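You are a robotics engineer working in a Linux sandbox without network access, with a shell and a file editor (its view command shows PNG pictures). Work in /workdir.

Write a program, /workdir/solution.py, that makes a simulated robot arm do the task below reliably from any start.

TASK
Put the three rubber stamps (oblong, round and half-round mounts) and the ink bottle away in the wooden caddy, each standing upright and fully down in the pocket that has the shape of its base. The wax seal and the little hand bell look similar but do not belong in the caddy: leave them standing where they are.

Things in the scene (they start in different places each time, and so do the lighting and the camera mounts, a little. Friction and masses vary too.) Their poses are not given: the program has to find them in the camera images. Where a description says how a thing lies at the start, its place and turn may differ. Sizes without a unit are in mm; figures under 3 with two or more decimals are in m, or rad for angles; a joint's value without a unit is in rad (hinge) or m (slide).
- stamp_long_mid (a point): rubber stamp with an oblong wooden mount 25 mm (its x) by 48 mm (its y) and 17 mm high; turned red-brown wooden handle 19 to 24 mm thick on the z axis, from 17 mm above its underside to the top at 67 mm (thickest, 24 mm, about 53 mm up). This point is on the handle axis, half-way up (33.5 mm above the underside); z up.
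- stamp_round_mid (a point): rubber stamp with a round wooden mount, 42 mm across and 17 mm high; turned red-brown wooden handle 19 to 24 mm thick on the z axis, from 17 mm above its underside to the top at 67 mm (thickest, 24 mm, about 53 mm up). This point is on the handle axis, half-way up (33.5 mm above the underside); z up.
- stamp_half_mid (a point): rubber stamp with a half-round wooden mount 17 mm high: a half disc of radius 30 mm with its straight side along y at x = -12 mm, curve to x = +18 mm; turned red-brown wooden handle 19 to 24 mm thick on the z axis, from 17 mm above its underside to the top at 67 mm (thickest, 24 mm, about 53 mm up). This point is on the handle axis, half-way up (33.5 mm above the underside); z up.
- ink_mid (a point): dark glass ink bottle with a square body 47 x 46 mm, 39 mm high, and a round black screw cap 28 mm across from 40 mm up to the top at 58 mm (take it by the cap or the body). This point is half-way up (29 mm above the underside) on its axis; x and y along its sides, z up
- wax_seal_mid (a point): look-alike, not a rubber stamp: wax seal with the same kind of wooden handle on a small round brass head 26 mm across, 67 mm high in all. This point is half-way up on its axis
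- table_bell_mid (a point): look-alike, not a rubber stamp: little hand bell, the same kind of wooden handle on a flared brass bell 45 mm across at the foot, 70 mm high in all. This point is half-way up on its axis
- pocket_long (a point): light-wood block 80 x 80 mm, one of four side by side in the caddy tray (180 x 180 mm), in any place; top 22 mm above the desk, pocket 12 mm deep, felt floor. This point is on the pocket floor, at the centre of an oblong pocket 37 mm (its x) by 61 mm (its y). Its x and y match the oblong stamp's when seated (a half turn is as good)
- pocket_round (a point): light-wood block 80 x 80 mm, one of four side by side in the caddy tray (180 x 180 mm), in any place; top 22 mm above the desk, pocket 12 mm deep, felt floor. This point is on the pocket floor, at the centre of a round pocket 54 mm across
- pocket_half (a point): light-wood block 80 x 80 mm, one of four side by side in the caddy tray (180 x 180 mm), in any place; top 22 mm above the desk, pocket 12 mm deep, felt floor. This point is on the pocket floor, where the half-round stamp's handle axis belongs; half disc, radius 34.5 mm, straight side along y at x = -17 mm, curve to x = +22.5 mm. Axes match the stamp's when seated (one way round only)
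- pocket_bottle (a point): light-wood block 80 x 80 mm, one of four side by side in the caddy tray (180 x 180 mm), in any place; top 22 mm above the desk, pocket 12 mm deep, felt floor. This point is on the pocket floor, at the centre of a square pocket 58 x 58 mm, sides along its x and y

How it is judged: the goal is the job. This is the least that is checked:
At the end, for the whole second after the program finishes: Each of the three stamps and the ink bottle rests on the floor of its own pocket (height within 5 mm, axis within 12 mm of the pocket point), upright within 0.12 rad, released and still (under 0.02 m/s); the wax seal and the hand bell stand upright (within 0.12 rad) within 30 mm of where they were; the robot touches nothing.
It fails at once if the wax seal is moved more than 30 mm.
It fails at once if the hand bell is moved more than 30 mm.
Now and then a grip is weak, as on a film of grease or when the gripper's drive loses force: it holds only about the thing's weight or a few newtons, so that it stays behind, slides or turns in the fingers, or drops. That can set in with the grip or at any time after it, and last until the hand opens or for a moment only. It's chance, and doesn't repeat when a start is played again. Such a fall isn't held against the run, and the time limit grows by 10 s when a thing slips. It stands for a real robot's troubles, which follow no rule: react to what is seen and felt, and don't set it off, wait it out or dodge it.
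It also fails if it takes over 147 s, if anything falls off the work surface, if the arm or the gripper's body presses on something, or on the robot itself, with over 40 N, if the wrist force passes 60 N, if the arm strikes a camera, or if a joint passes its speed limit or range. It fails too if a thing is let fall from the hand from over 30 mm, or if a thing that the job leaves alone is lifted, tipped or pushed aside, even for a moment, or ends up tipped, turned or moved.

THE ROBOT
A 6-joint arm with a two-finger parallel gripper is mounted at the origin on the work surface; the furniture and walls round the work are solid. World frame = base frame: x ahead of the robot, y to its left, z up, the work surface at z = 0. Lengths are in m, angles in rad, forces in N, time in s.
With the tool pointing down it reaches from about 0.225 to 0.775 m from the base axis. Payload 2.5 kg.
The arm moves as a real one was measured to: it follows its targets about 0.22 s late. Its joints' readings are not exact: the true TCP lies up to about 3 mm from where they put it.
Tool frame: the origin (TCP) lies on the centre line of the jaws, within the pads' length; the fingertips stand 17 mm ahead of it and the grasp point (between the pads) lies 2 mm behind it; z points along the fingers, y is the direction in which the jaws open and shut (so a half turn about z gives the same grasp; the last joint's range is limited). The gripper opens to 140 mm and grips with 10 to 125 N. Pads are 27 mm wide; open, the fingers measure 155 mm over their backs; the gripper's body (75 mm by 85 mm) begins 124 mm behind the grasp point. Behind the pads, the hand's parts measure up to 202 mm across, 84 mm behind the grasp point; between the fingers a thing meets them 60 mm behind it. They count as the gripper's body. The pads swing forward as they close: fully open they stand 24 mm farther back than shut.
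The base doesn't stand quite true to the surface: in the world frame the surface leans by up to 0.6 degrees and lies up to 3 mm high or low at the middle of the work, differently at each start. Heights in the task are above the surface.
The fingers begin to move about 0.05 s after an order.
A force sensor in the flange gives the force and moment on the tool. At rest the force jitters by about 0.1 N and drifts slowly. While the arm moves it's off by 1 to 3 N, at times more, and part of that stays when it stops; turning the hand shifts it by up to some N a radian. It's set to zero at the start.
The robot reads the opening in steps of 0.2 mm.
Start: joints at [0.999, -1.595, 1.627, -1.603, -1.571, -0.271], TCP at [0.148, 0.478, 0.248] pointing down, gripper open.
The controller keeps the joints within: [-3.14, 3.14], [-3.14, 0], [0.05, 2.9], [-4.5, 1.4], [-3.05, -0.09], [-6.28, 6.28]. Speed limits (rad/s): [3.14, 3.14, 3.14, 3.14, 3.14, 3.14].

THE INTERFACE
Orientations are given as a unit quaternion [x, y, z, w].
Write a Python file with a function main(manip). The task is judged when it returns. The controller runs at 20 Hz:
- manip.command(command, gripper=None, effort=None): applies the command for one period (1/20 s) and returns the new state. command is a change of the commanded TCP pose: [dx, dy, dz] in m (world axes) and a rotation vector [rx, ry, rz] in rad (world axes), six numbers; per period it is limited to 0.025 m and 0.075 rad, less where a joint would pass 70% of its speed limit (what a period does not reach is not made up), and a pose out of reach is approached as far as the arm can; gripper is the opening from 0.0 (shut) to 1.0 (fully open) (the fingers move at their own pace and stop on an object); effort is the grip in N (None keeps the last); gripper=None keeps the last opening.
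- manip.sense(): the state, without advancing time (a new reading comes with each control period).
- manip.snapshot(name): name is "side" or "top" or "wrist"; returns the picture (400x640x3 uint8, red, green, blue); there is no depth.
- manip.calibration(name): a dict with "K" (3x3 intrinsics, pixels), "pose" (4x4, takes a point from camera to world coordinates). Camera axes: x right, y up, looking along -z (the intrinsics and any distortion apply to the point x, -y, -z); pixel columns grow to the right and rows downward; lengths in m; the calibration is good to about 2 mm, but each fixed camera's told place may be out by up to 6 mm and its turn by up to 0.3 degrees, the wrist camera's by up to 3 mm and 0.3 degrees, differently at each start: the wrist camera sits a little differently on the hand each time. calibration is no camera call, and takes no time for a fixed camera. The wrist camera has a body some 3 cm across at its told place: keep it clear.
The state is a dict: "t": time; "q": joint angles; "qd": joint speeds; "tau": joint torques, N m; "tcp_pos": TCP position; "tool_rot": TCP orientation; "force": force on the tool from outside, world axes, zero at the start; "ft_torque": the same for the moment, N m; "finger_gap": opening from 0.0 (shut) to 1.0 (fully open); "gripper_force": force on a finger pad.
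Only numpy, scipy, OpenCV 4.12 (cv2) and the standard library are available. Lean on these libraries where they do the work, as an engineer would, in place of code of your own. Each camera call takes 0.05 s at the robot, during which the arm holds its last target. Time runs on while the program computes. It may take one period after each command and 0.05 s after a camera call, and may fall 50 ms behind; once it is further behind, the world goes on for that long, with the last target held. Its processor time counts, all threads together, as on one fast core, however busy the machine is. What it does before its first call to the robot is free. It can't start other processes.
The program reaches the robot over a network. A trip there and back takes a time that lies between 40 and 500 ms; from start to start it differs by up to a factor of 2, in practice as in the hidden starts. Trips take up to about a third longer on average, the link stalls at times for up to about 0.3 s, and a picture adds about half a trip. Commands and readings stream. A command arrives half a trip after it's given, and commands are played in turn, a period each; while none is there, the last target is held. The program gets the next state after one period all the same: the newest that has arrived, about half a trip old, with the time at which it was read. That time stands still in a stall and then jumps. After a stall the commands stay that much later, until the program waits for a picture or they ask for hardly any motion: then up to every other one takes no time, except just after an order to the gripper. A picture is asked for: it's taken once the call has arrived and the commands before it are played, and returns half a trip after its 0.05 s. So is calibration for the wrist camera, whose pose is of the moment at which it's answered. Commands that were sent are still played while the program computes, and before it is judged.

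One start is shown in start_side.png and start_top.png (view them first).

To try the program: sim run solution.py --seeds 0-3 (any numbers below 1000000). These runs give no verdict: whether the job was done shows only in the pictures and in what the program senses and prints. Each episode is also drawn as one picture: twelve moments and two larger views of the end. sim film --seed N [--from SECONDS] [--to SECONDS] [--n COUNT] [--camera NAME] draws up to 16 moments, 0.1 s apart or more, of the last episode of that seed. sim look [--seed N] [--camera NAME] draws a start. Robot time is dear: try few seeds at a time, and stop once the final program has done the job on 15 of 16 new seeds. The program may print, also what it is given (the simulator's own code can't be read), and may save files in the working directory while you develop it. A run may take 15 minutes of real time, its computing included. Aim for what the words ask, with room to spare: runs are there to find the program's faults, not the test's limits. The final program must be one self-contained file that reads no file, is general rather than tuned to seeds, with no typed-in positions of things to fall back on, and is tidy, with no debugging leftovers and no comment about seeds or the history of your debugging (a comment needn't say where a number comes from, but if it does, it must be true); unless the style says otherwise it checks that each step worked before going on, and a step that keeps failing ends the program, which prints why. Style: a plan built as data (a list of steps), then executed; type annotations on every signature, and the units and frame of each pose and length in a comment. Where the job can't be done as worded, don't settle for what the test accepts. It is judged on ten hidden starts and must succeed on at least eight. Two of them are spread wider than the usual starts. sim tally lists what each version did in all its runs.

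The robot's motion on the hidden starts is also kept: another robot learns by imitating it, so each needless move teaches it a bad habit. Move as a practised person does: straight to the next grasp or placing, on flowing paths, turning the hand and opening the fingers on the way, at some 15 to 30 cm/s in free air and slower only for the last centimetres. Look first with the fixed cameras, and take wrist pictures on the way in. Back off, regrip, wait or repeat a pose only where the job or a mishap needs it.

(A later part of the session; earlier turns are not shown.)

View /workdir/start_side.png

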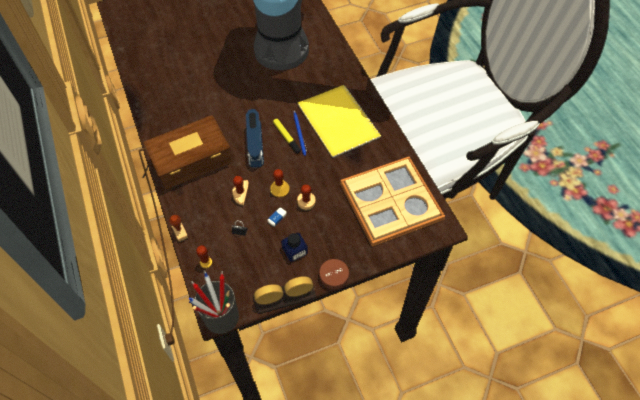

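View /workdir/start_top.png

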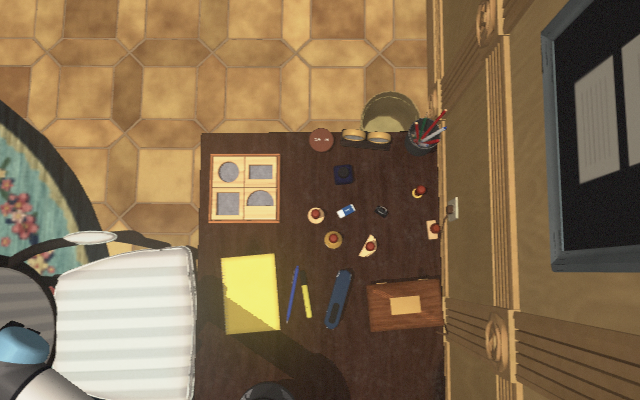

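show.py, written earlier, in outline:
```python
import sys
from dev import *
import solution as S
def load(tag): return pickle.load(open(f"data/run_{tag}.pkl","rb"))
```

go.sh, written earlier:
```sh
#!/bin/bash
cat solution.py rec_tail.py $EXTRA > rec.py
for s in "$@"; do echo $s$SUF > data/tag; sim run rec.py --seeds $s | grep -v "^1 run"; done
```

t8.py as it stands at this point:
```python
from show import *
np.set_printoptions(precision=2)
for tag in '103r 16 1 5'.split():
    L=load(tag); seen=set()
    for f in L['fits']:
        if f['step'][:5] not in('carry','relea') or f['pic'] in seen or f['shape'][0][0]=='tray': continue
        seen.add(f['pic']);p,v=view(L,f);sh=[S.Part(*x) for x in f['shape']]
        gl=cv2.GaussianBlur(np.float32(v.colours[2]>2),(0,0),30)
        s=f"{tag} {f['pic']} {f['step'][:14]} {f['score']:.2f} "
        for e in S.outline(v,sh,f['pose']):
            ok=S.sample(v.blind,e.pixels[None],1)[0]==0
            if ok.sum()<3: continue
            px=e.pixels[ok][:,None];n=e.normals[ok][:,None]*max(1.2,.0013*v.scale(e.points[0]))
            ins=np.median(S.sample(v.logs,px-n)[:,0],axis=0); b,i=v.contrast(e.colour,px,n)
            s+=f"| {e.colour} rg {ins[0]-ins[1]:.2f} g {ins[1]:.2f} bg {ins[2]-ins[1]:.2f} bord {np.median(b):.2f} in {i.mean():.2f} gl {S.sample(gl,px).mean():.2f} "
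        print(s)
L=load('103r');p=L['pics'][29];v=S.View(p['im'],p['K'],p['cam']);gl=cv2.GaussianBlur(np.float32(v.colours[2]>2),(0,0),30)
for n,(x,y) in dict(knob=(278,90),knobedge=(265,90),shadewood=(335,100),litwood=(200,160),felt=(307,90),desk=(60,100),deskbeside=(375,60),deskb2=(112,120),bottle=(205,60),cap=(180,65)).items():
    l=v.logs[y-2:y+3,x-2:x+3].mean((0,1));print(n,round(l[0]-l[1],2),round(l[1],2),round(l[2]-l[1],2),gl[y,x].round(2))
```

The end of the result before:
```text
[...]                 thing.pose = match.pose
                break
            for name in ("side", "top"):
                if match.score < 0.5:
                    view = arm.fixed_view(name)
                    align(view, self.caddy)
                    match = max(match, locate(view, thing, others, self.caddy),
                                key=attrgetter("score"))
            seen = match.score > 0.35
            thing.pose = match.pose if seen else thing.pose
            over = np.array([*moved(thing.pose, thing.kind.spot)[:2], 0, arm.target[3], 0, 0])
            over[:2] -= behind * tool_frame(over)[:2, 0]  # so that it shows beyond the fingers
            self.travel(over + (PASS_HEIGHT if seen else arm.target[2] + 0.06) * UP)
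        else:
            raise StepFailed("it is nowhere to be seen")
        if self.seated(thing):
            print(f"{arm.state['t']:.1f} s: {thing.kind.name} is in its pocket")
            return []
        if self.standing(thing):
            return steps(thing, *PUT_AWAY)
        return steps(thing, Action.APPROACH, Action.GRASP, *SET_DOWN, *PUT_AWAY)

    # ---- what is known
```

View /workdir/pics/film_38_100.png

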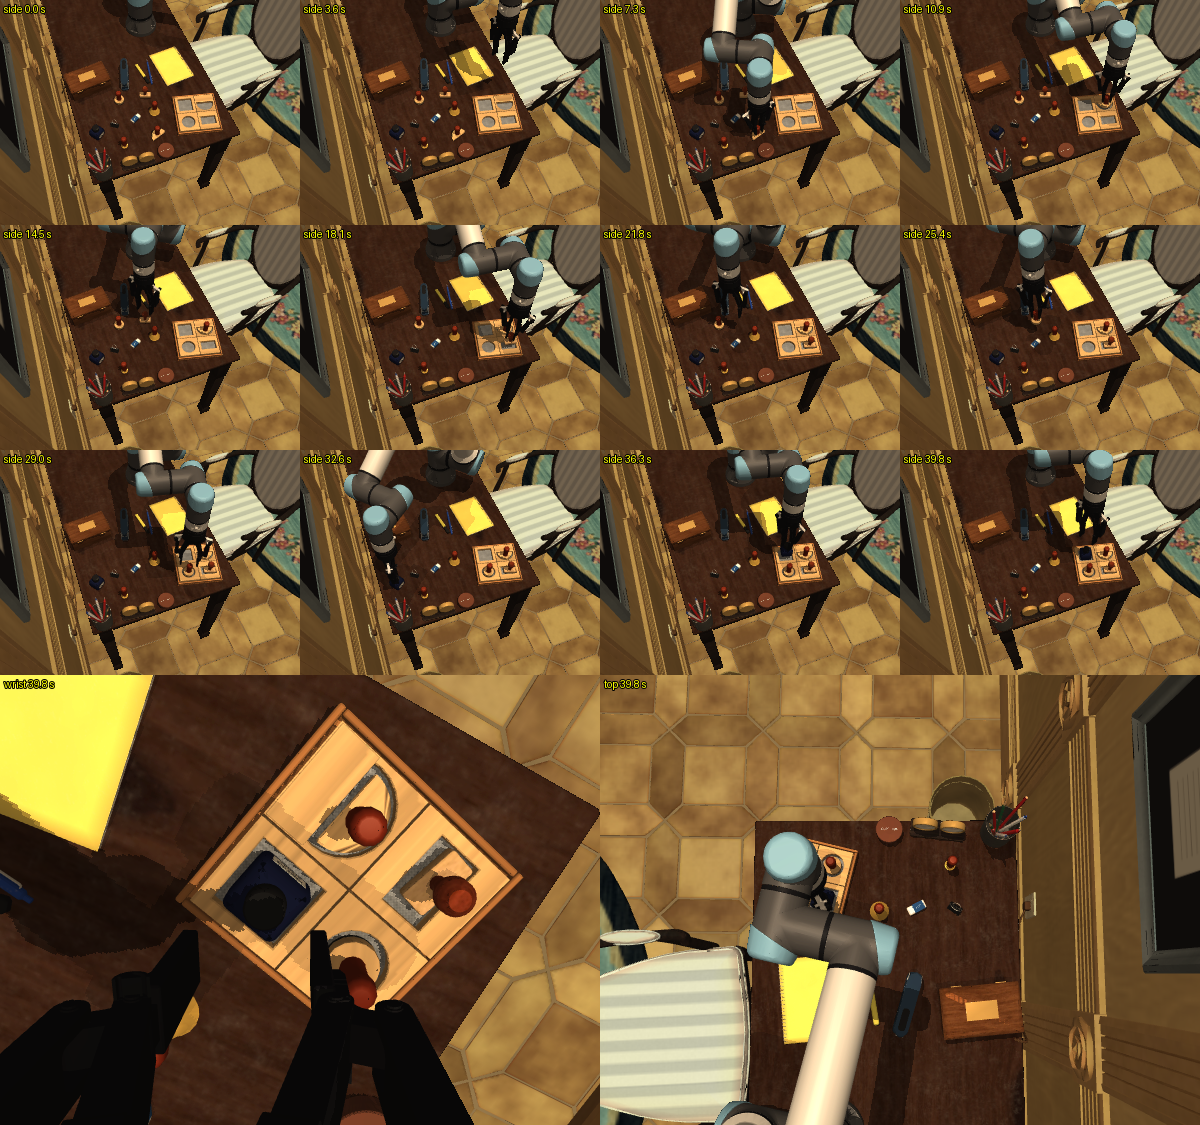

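```bash
cd /workdir && cat > t11.py <<'E'
from show import *
import collections
R=collections.defaultdict(list)
def sc(v,c,k): return S.refine_loose(v,k,S.search(v,k.shape,k.twists(c.seat(k)),.008).pose).score
for n in range(20):
    d=pickle.load(open(f"data/p_{n}.pkl","rb"))
    v=S.View(d['top'],d['top_cal']['K'],d['top_cal']['pose']);w=S.View(d['side'],d['side_cal']['K'],d['side_cal']['pose'])
    c=S.find_caddy(v);S.align(w,c)
    for k in S.KINDS[:4]: R['top',k.name].append(sc(v,c,k));R['side',k.name].append(sc(w,c,k))
for tag in '103r 16 1 5 2 3 11m'.split():
    L=load(tag);p=L['pics'][0];c=S.find_caddy(S.View(p['im'],p['K'],p['cam']));done=set()
    for f in L['fits']:
        if f['shape'][0][0]=='tray':
            done.add(f['step'][6:]);c.pose=f['pose'];p,v=view(L,f)
            for k in S.KINDS[:4]:
                if k.name not in done: R['wrist',k.name].append(sc(v,c,k))
for k,v in R.items(): print(k,len(v),np.round(np.sort(v)[-4:],2).tolist())
E
python3 t11.py
```

```text
('top', 'oblong stamp') 20 [0.06, 0.07, 0.08, 0.08]
('side', 'oblong stamp') 20 [0.07, 0.07, 0.1, 0.15]
('top', 'round stamp') 20 [0.01, 0.01, 0.02, 0.03]
('side', 'round stamp') 20 [0.05, 0.06, 0.07, 0.1]
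('top', 'half-round stamp') 20 [0.08, 0.09, 0.13, 0.25]
('side', 'half-round stamp') 20 [0.11, 0.11, 0.14, 0.15]
('top', 'ink bottle') 20 [0.0, 0.0, 0.0, 0.01]
('side', 'ink bottle') 20 [0.0, 0.0, 0.0, 0.0]
('wrist', 'oblong stamp') 10 [0.06, 0.07, 0.12, 0.14]
('wrist', 'round stamp') 9 [0.05, 0.08, 0.11, 0.17]
('wrist', 'half-round stamp') 13 [0.05, 0.06, 0.07, 0.08]
('wrist', 'ink bottle') 10 [0.13, 0.14, 0.14, 0.31]
```

```bash
cd /workdir && sim run solution.py --seeds 103-106
```

```text
seed 103: ran (38.28 s, 1.13 s of it while the program computed)
  peaks (forces smoothed over 0.04 s; joint_speed as a share of its limit): {'wrist_N': 6.62, 'joint_speed': 0.36}
  printed:
    10.5 s: ink bottle is in its pocket
    18.1 s: half-round stamp is in its pocket
    26.5 s: round stamp is in its pocket
    35.8 s: oblong stamp is in its pocket
    Done: the three stamps and the ink bottle are in their pockets.
seed 104: ran (40.79 s, 1.37 s of it while the program computed)
  peaks (forces smoothed over 0.04 s; joint_speed as a share of its limit): {'wrist_N': 6.22, 'joint_speed': 0.38}
  printed:
    11.0 s: half-round stamp is in its pocket
    15.4 s: carry oblong stamp: it slipped out of the fingers
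    22.4 s: oblong stamp is in its pocket
    30.2 s: ink bottle is in its pocket
    38.4 s: round stamp is in its pocket
    Done: the three stamps and the ink bottle are in their pockets.
seed 105: ran (36.23 s, 0.98 s of it while the program computed)
  peaks (forces smoothed over 0.04 s; joint_speed as a share of its limit): {'wrist_N': 8.68, 'joint_speed': 0.46}
  printed:
    9.8 s: oblong stamp is in its pocket
    17.6 s: half-round stamp is in its pocket
    25.5 s: ink bottle is in its pocket
    33.8 s: round stamp is in its pocket
    Done: the three stamps and the ink bottle are in their pockets.
seed 106: ran (48.41 s, 8.23 s of it while the program computed)
  peaks (forces smoothed over 0.04 s; joint_speed as a share of its limit): {'wrist_N': 6.31, 'joint_speed': 0.39}
  printed:
    10.2 s: ink bottle is in its pocket
    17.7 s: round stamp is in its pocket
    27.0 s: oblong stamp is in its pocket
    30.2 s: approach half-round stamp: it is not where it was last seen
    46.0 s: half-round stamp is in its pocket
    Done: the three stamps and the ink bottle are in their pockets.
seed 103 drawn, picture: /workdir/pics/film_43_103.png
seed 104 drawn, picture: /workdir/pics/film_43_104.png
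seed 105 drawn, picture: /workdir/pics/film_43_105.png
seed 106 drawn, picture: /workdir/pics/film_43_106.png
4 run
```

View /workdir/pics/film_43_106.png

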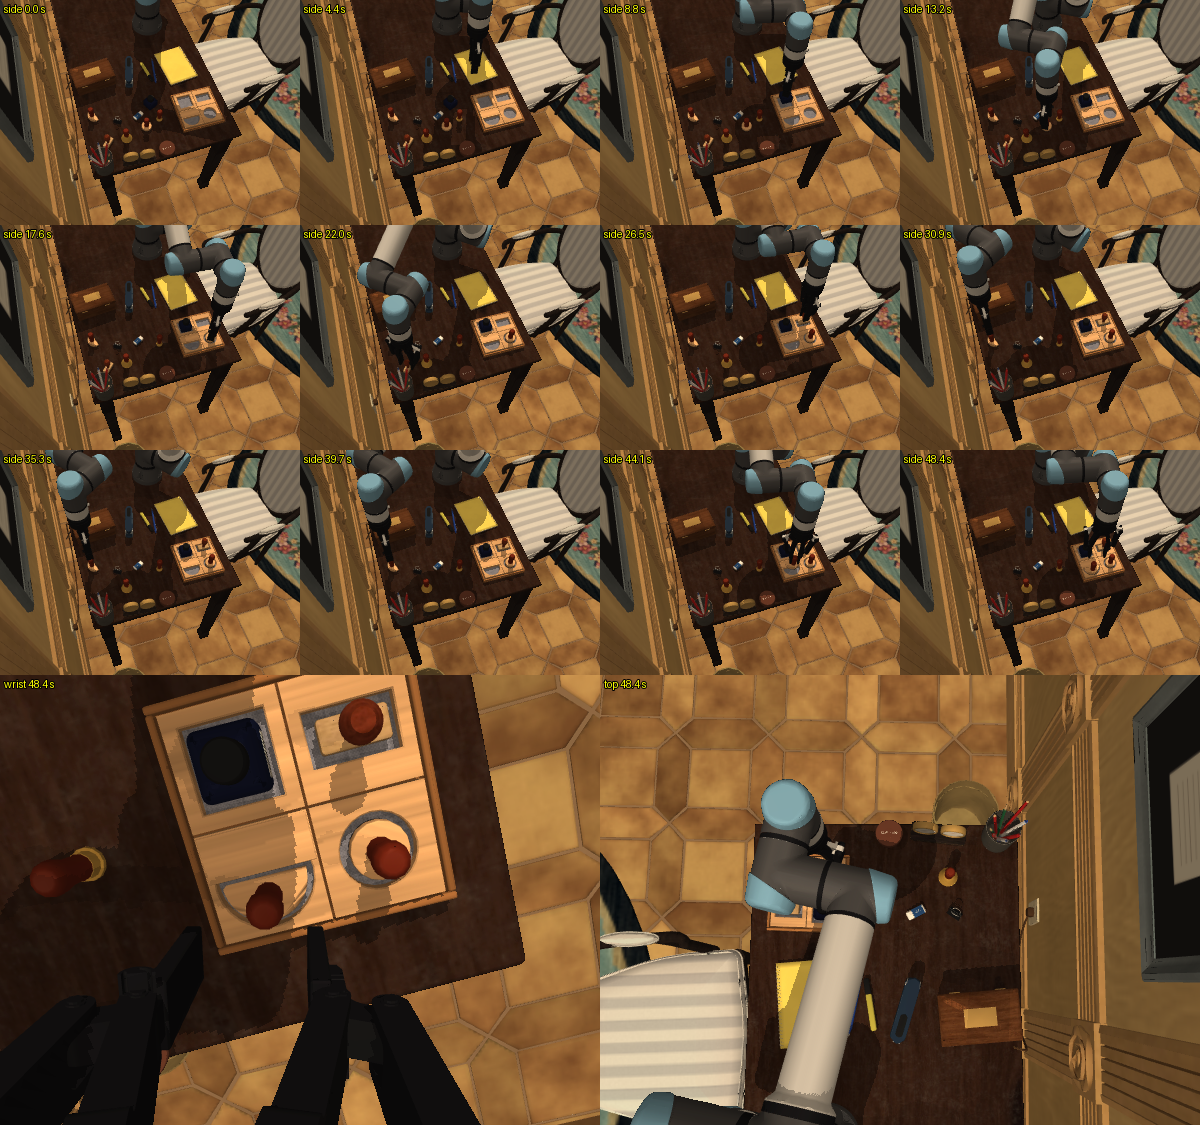

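```bash
cd /workdir && ./go.sh 106 && python3 show.py 106 | cut -c1-230
```

View /workdir/pics/fit_106.png

```text
seed 106: ran (51.63 s, 8.02 s of it while the program computed)
  peaks (forces smoothed over 0.04 s; joint_speed as a share of its limit): {'wrist_N': 7.19, 'joint_speed': 0.4}
  printed:
    10.3 s: ink bottle is in its pocket
    17.9 s: round stamp is in its pocket
    23.1 s: carry oblong stamp: it slipped out of the fingers
    30.7 s: oblong stamp is in its pocket
    33.8 s: approach half-round stamp: it is not where it was last seen
    49.2 s: half-round stamp is in its pocket
    Done: the three stamps and the ink bottle are in their pockets.
seed 106 drawn, picture: /workdir/pics/film_44_106.png
== 106
  0.5-  5.4 approach ink bot [ 457.3 -128.4  128.3] [80. -0.  0.] gap 56.0 F 0 fz 0.5 | obj [ 461.5 -125.2   -0.9] yaw 25 tilt 0.0 sc 0.87
  5.4-  6.9 grasp ink bottle [ 461.6 -125.2   62.4] [80.  0. -0.] gap 25.4 F 16 fz 7.5 | obj [ 461.5 -125.8   -1.4] yaw 25 tilt 0.6 inhand [-0.5  0.  64. ] 54.8 sc 0.77
  6.9-  8.7 carry ink bottle [501.1  16.3 105.3] [53.7  0.   0. ] gap 25.4 F 15 fz -1.1 | obj [500.6  15.   41.3] yaw 0 tilt 0.6 inhand [-0.6  0.1 64.5] 53.7 sc 0.47 0.47 0.86
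  8.7-  9.8 lower ink bottle [501.1  18.   79.9] [53.2  0.   0. ] gap 25.4 F 15 fz -1.5 | obj [500.8  17.5  15.4] yaw -1 tilt 0.6 off [-0.1  0.   6.9] sc 
  9.8- 10.3 release ink bott [501.2  18.   75.7] [53.1  0.   0. ] gap 53.5 F 0 fz 1.0 | obj [501.3  17.3   8.4] yaw -1 tilt 1.5 off [ 0.4 -0.2 -0.2] sc 0.53
 10.3- 12.3 approach round s [ 561.9 -172.4  117.3] [60. -0.  0.] gap 51.9 F 0 fz 0.1 | obj [ 561.6 -172.9   -1. ] yaw 1 tilt 0.0 sc 0.98
 12.3- 13.8 grasp round stam [ 561.7 -172.9   52.2] [60.  0. -0.] gap 22.0 F 15 fz 4.9 | obj [ 561.8 -173.2   -0.3] yaw 1 tilt 0.4 inhand [-0.2  0.2 52.6] 58.9 sc 0.96
 13.8- 16.4 carry round stam [583.5  98.8  95.4] [60.  0.  0.] gap 22.0 F 15 fz -0.1 | obj [584.1  98.6  45.9] yaw 1 tilt 1.0 inhand [ 0.5  0.4 52.4] 59.3 sc 0.83 0.70
 16.4- 17.4 lower round stam [583.2  98.   72.1] [60.  0.  0.] gap 22.0 F 15 fz 0.4 | obj [583.8  98.2  19.7] yaw 1 tilt 1.1 off [-0.   0.   7.1] sc 
 17.4- 17.9 release round st [583.2  98.   67.5] [60.  0. -0.] gap 50.1 F 0 fz 0.9 | obj [583.5  97.9  10.4] yaw 1 tilt 1.5 off [-0.3 -0.3 -2.2] sc 0.88
 17.9- 20.9 approach oblong  [ 587.9 -339.5  117.4] [139.9  -0.   -0. ] gap 51.9 F 0 fz 0.1 | obj [ 589.8 -340.1   -0.9] yaw 46 tilt 0.0 sc 0.88
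 20.9- 22.4 grasp oblong sta [ 589.9 -340.2   52.3] [140.   0.   0.] gap 23.1 F 15 fz 4.3 | obj [ 590.6 -340.2   -0.7] yaw 47 tilt 0.3 inhand [-0.6  0.5 53.1] 93.2 sc 0.95
 22.4- 23.1 carry oblong sta [ 590.  -340.3   86. ] [140.  -0.   0.] gap 2.2 F 0 fz -0.0 | obj [ 590.7 -340.3   32.8] yaw 47 tilt 0.3 inhand [-0.6  0.5 53.1] 93.2 sc 
 23.1- 23.5 find oblong stam [ 589.3 -336.7  130.3] [139.6   0.   -0. ] gap 51.9 F 0 fz 0.3 | obj [ 590.  -339.6    0. ] yaw 46 tilt 0.5 sc 0.90
 23.5- 24.3 approach oblong  [ 589.7 -338.3  124.3] [139.8   0.   -0. ] gap 51.9 F 0 fz 0.6 | obj [ 589.6 -340.    -1.8] yaw 46 tilt 0.0 sc 0.88
 24.3- 25.8 grasp oblong sta [ 589.7 -340.1   51.5] [140.   0.   0.] gap 23.1 F 15 fz 5.1 | obj [ 590.7 -340.3   -1. ] yaw 46 tilt 0.3 inhand [-0.9  0.5 52.7] 93.8 sc 0.95
 25.8- 29.2 carry oblong sta [501.3  99.7  99.3] [93.3 -0.   0. ] gap 22.9 F 15 fz -0.4 | obj [502.1  98.2  49.2] yaw -1 tilt 0.5 inhand [-1.2  0.6 52.6] 93.9 sc 0.81 0.83
 29.2- 30.3 lower oblong sta [501.5 100.4  68. ] [93.2 -0.   0. ] gap 22.9 F 15 fz 0.2 | obj [502.2  99.3  15.3] yaw -1 tilt 0.5 off [-0.  -0.   7.3] sc 
 30.3- 30.7 release oblong s [501.6 100.4  63.2] [93.2 -0.   0. ] gap 51.0 F 0 fz 0.9 | obj [502.4  99.5  11.7] yaw -0 tilt 0.4 off [0.1 0.2 3.7] sc 0.90
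 30.7- 33.8 approach half-ro [ 449.4 -374.7  117.4] [90. -0.  0.] gap 51.9 F 0 fz 1.0 | obj [ 449.3 -375.2   -0.9] yaw -74 tilt 0.0 sc 0.55
 33.8- 41.5 find half-round  [ 455.2 -416.4  124.8] [90. -0. -0.] gap 51.9 F 0 fz 0.1 | obj [ 450.1 -376.3   -3.3] yaw -72 tilt 0.2 sc 0.00 0.78 0.89
 41.5- 43.0 approach half-ro [ 450.1 -376.4  114.5] [90. -0. -0.] gap 51.9 F 0 fz 0.3 | obj [ 450.7 -377.    -2.5] yaw -73 tilt 0.0 sc 0.60
 43.0- 44.5 grasp half-round [ 450.6 -377.2   50.7] [90.  0. -0.] gap 22.3 F 15 fz 5.9 | obj [ 451.1 -377.    -1.3] yaw -73 tilt 0.4 inhand [ 0.2  0.5 52. ] 162.9 sc 0.44
 44.5- 47.7 carry half-round [595.2  15.5  93. ] [162.1  -0.   -0. ] gap 22.3 F 15 fz -0.1 | obj [595.2  15.7  43.2] yaw -0 tilt 0.3 inhand [ 0.   0.5 52. ] 162.2 sc 0.78 0.78 0.87
 47.7- 48.8 lower half-round [594.6  16.2  66.6] [161.7  -0.   -0. ] gap 22.3 F 15 fz 0.3 | obj [594.7  16.7  14.7] yaw -1 tilt 0.3 off [-0.1  0.   6.4] sc 
 48.8- 49.2 release half-rou [594.6  16.2  62.7] [161.6  -0.   -0. ] gap 50.4 F 0 fz 0.7 | obj [595.1  16.6   9.8] yaw -0 tilt 0.4 off [ 0.4 -0.   1.6] sc 0.79
 49.2- 50.3 finish           [594.8  16.1 152.5] [161.6   0.   -0. ] gap 50.4 F 0 fz 0.2 sc
```

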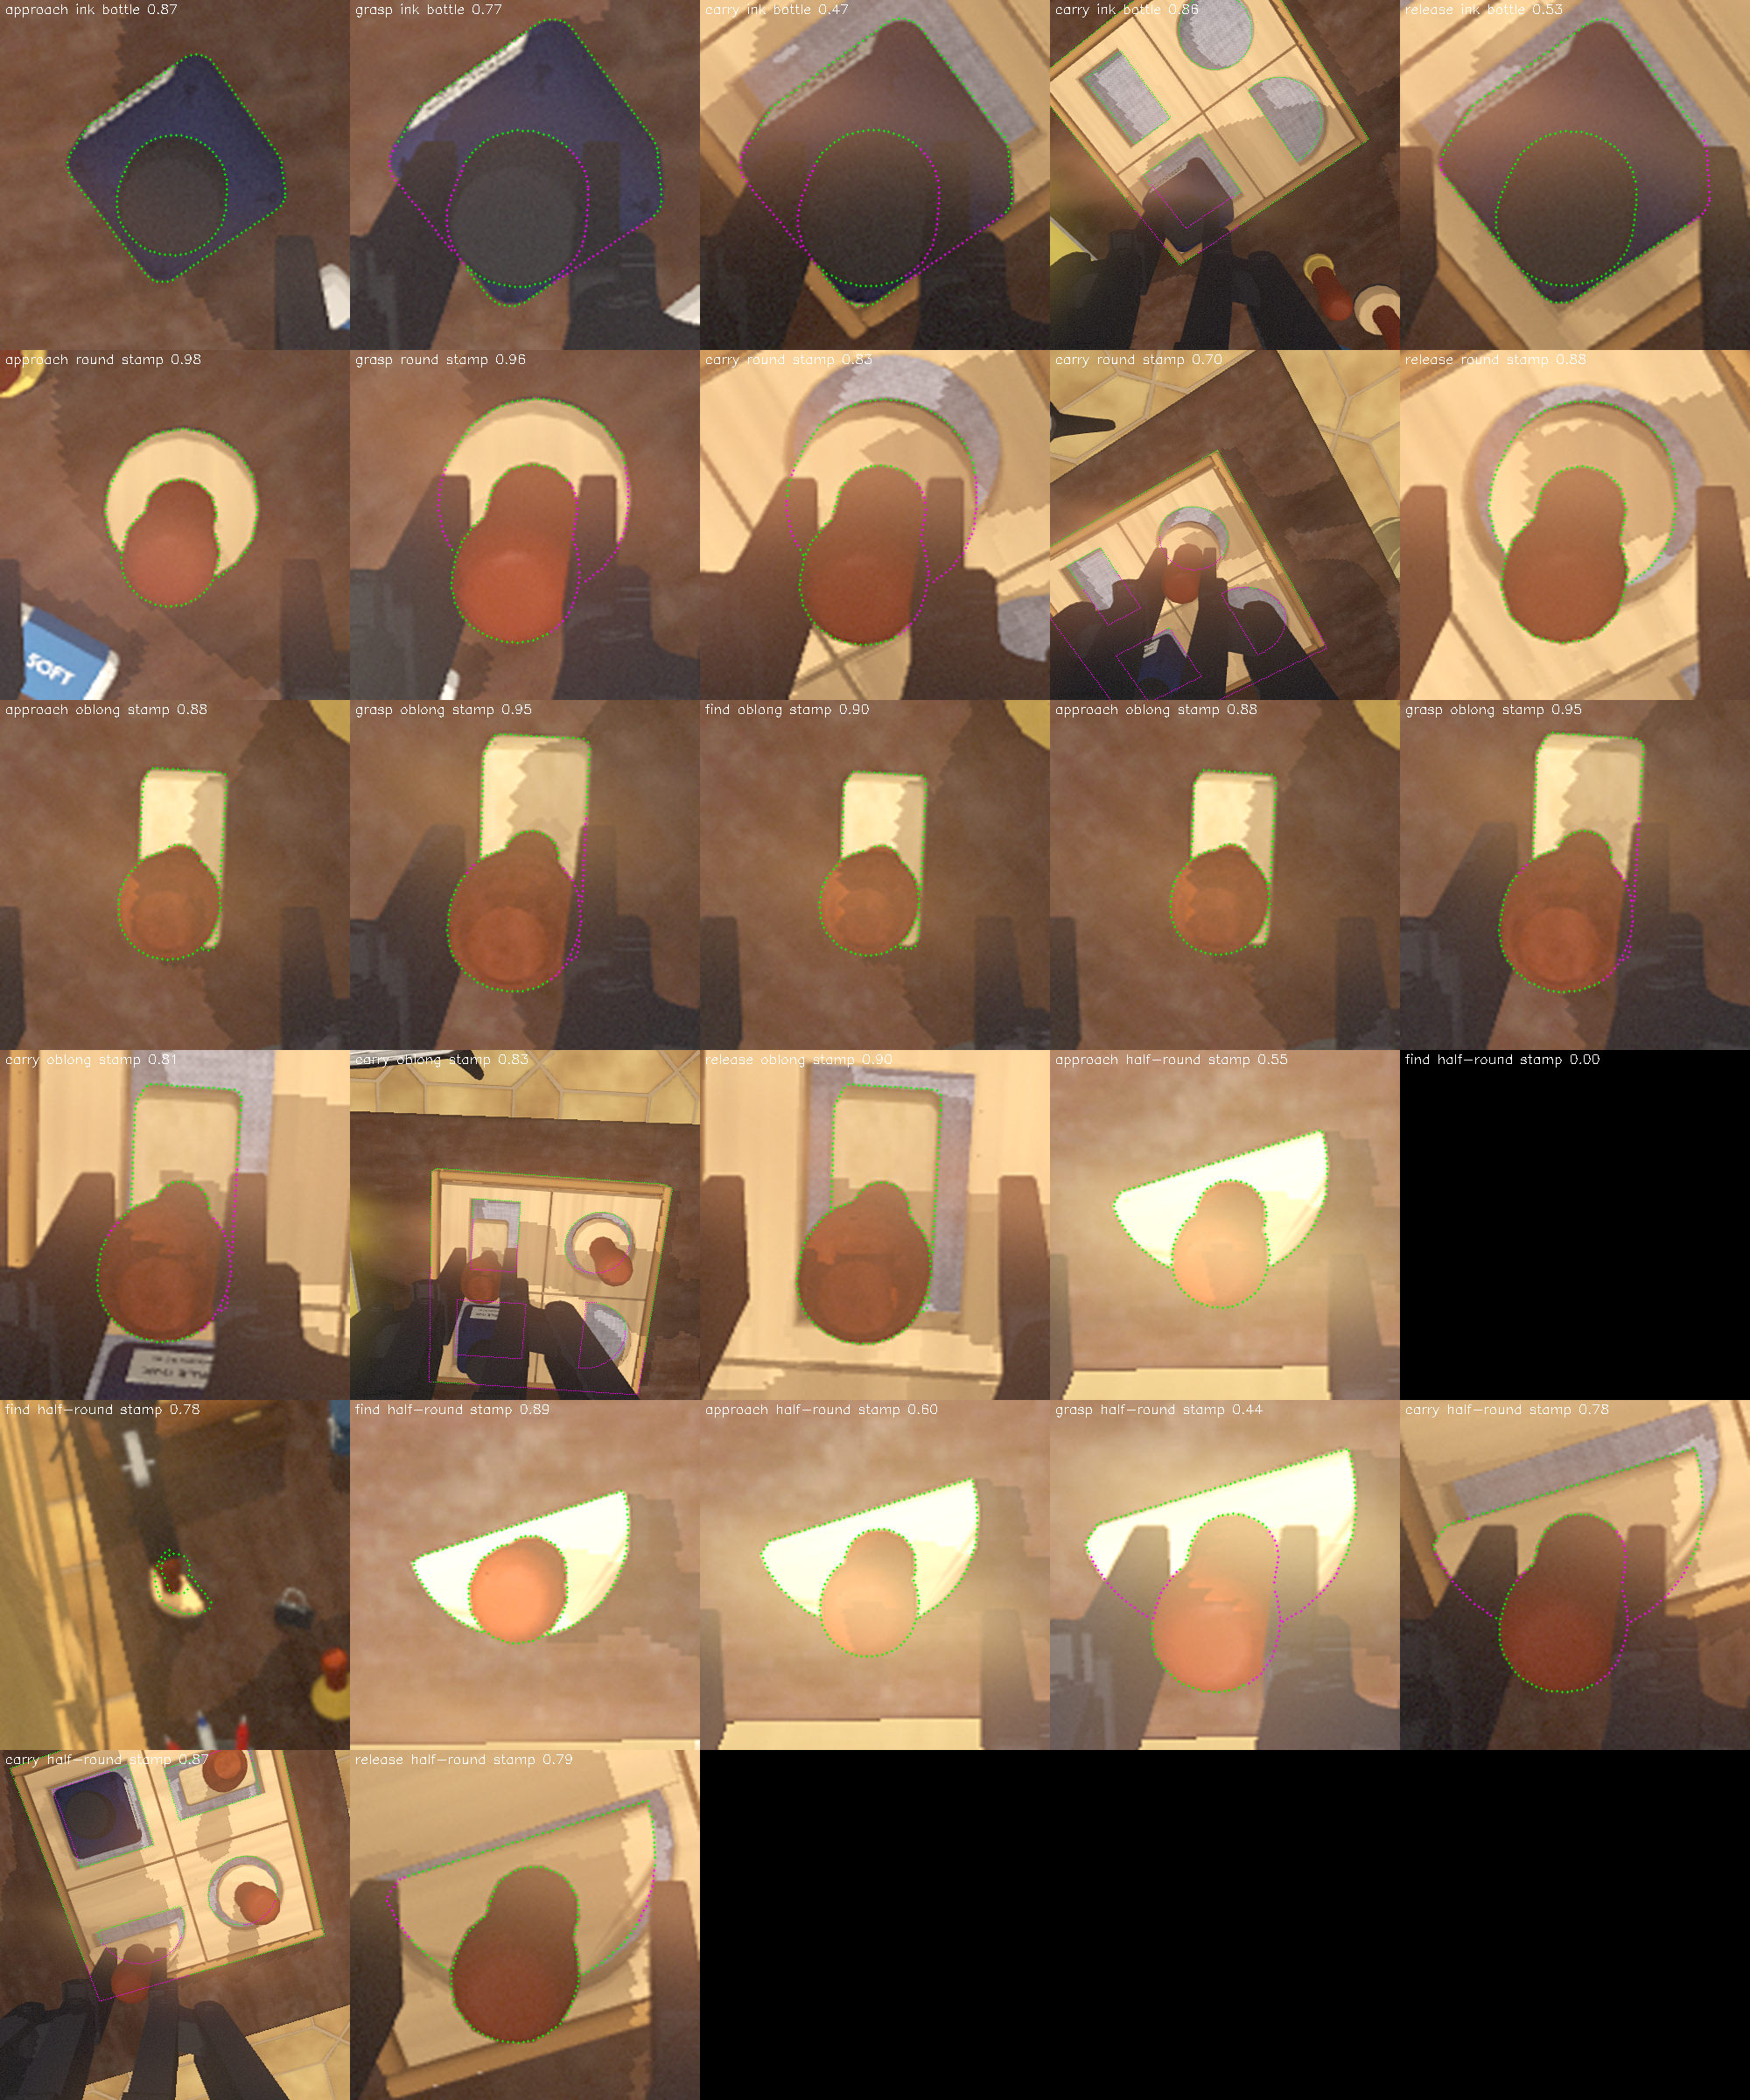

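```bash
cd /workdir && sed -i "s/for tag in '103r 16 1 5'.split():/for tag in sys.argv[1:]:/; s/if f\['step'\]\[:5\] not in('carry','relea') or f/if f['step'][:4]=='find' or f/; s/v.logs/v.channels/g; /^L=load('103r')/,\$d" t8.py && python3 t8.py 106 | cut -c1-250
```

```text
106 2 approach ink b 0.87 | blue rg -0.22 g -0.30 bg 0.51 bord 1.34 in 0.83 gl 0.01 | black rg -0.20 g -0.29 bg 0.23 bord 1.10 in 1.00 gl 0.01 
106 3 grasp ink bott 0.77 | blue rg -0.26 g -0.29 bg 0.55 bord 1.51 in 0.74 gl 0.02 | black rg -0.26 g -0.19 bg 0.23 bord 0.93 in 1.00 gl 0.02 
106 4 carry ink bott 0.47 | blue rg -0.11 g 0.20 bg 0.13 bord 0.57 in 0.75 gl 0.43 | black rg -0.08 g 0.16 bg 0.03 bord 0.49 in 1.00 gl 0.15 
106 5 release ink bo 0.53 | blue rg -0.04 g 0.33 bg 0.09 bord 0.52 in 0.77 gl 0.47 | black rg -0.09 g 0.05 bg 0.05 bord 0.68 in 0.99 gl 0.29 
106 6 approach round 0.98 | pale rg -0.15 g 0.89 bg -0.10 bord 1.15 in 1.00 gl 0.16 | red rg 0.30 g -0.03 bg -0.15 bord 1.98 in 1.00 gl 0.20 | red rg 0.26 g 0.13 bg -0.07 bord 1.22 in 1.00 gl 0.14 
106 7 grasp round st 0.96 | pale rg -0.12 g 0.83 bg -0.13 bord 0.96 in 0.97 gl 0.18 | red rg 0.21 g 0.25 bg -0.19 bord 1.56 in 1.00 gl 0.20 | red rg 0.39 g -0.01 bg -0.18 bord 1.81 in 1.00 gl 0.05 
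106 8 carry round st 0.83 | pale rg -0.09 g 0.72 bg -0.08 bord 1.36 in 0.99 gl 0.71 | red rg 0.04 g 0.58 bg -0.11 bord 1.03 in 1.00 gl 0.58 | red rg 0.31 g -0.01 bg -0.15 bord 1.14 in 1.00 gl 0.30 
106 9 release round  0.88 | pale rg -0.16 g 0.98 bg -0.10 bord 0.98 in 1.00 gl 0.70 | red rg 0.02 g 0.63 bg -0.14 bord 0.80 in 1.00 gl 0.68 | red rg 0.18 g 0.26 bg -0.20 bord 1.82 in 1.00 gl 0.61 
106 10 approach oblon 0.88 | pale rg -0.21 g 0.94 bg -0.08 bord 1.00 in 1.00 gl 0.13 | red rg 0.16 g 0.19 bg -0.25 bord 1.92 in 1.00 gl 0.15 | red rg 0.12 g 0.18 bg -0.24 bord 1.00 in 1.00 gl 0.08 
106 11 grasp oblong s 0.95 | pale rg -0.22 g 0.95 bg -0.08 bord 0.95 in 1.00 gl 0.19 | red rg 0.04 g 0.23 bg -0.22 bord 1.10 in 1.00 gl 0.20 | red rg 0.25 g -0.05 bg -0.21 bord 1.64 in 1.00 gl 0.05 
106 13 approach oblon 0.88 | pale rg -0.20 g 0.92 bg -0.08 bord 0.95 in 1.00 gl 0.13 | red rg 0.17 g 0.19 bg -0.27 bord 2.14 in 1.00 gl 0.15 | red rg 0.12 g 0.19 bg -0.24 bord 0.92 in 1.00 gl 0.08 
106 14 grasp oblong s 0.95 | pale rg -0.22 g 0.95 bg -0.08 bord 0.95 in 1.00 gl 0.19 | red rg 0.04 g 0.21 bg -0.24 bord 1.16 in 1.00 gl 0.20 | red rg 0.25 g -0.06 bg -0.19 bord 1.65 in 1.00 gl 0.05 
106 15 carry oblong s 0.81 | pale rg -0.20 g 1.10 bg -0.07 bord 1.21 in 1.00 gl 0.76 | red rg 0.01 g 0.52 bg -0.09 bord 0.67 in 1.00 gl 0.56 | red rg 0.23 g -0.07 bg -0.19 bord 1.45 in 1.00 gl 0.20 
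106 16 release oblong 0.90 | pale rg -0.17 g 0.95 bg -0.10 bord 1.03 in 1.00 gl 0.77 | red rg -0.00 g 0.62 bg -0.13 bord 0.97 in 1.00 gl 0.71 | red rg 0.14 g 0.21 bg -0.18 bord 1.68 in 1.00 gl 0.57 
106 17 approach half- 0.55 | pale rg -0.33 g 0.95 bg 0.12 bord 0.53 in 1.00 gl 0.19 | red rg -0.01 g 0.47 bg -0.21 bord 1.82 in 0.72 gl 0.24 | red rg -0.02 g 0.56 bg -0.22 bord 0.94 in 0.75 gl 0.25 
106 21 approach half- 0.60 | pale rg -0.32 g 0.95 bg 0.13 bord 0.56 in 1.00 gl 0.19 | red rg -0.01 g 0.45 bg -0.20 bord 1.92 in 0.84 gl 0.24 | red rg -0.05 g 0.56 bg -0.21 bord 0.85 in 0.79 gl 0.24 
106 22 grasp half-rou 0.44 | pale rg -0.33 g 0.97 bg 0.10 bord 0.49 in 1.00 gl 0.17 | red rg -0.13 g 0.66 bg -0.16 bord 1.35 in 0.07 gl 0.22 | red rg 0.26 g 0.15 bg -0.22 bord 1.44 in 0.98 gl 0.13 
106 23 carry half-rou 0.78 | pale rg -0.20 g 1.00 bg -0.11 bord 1.06 in 0.98 gl 0.68 | red rg -0.05 g 0.51 bg -0.11 bord 0.68 in 1.00 gl 0.55 | red rg 0.40 g -0.19 bg -0.19 bord 2.24 in 1.00 gl 0.09 
106 24 release half-r 0.79 | pale rg -0.19 g 1.01 bg -0.15 bord 0.89 in 1.00 gl 0.71 | red rg -0.04 g 0.57 bg -0.21 bord 0.66 in 1.00 gl 0.65 | red rg 0.29 g -0.05 bg -0.22 bord 1.50 in 1.00 gl 0.30
```

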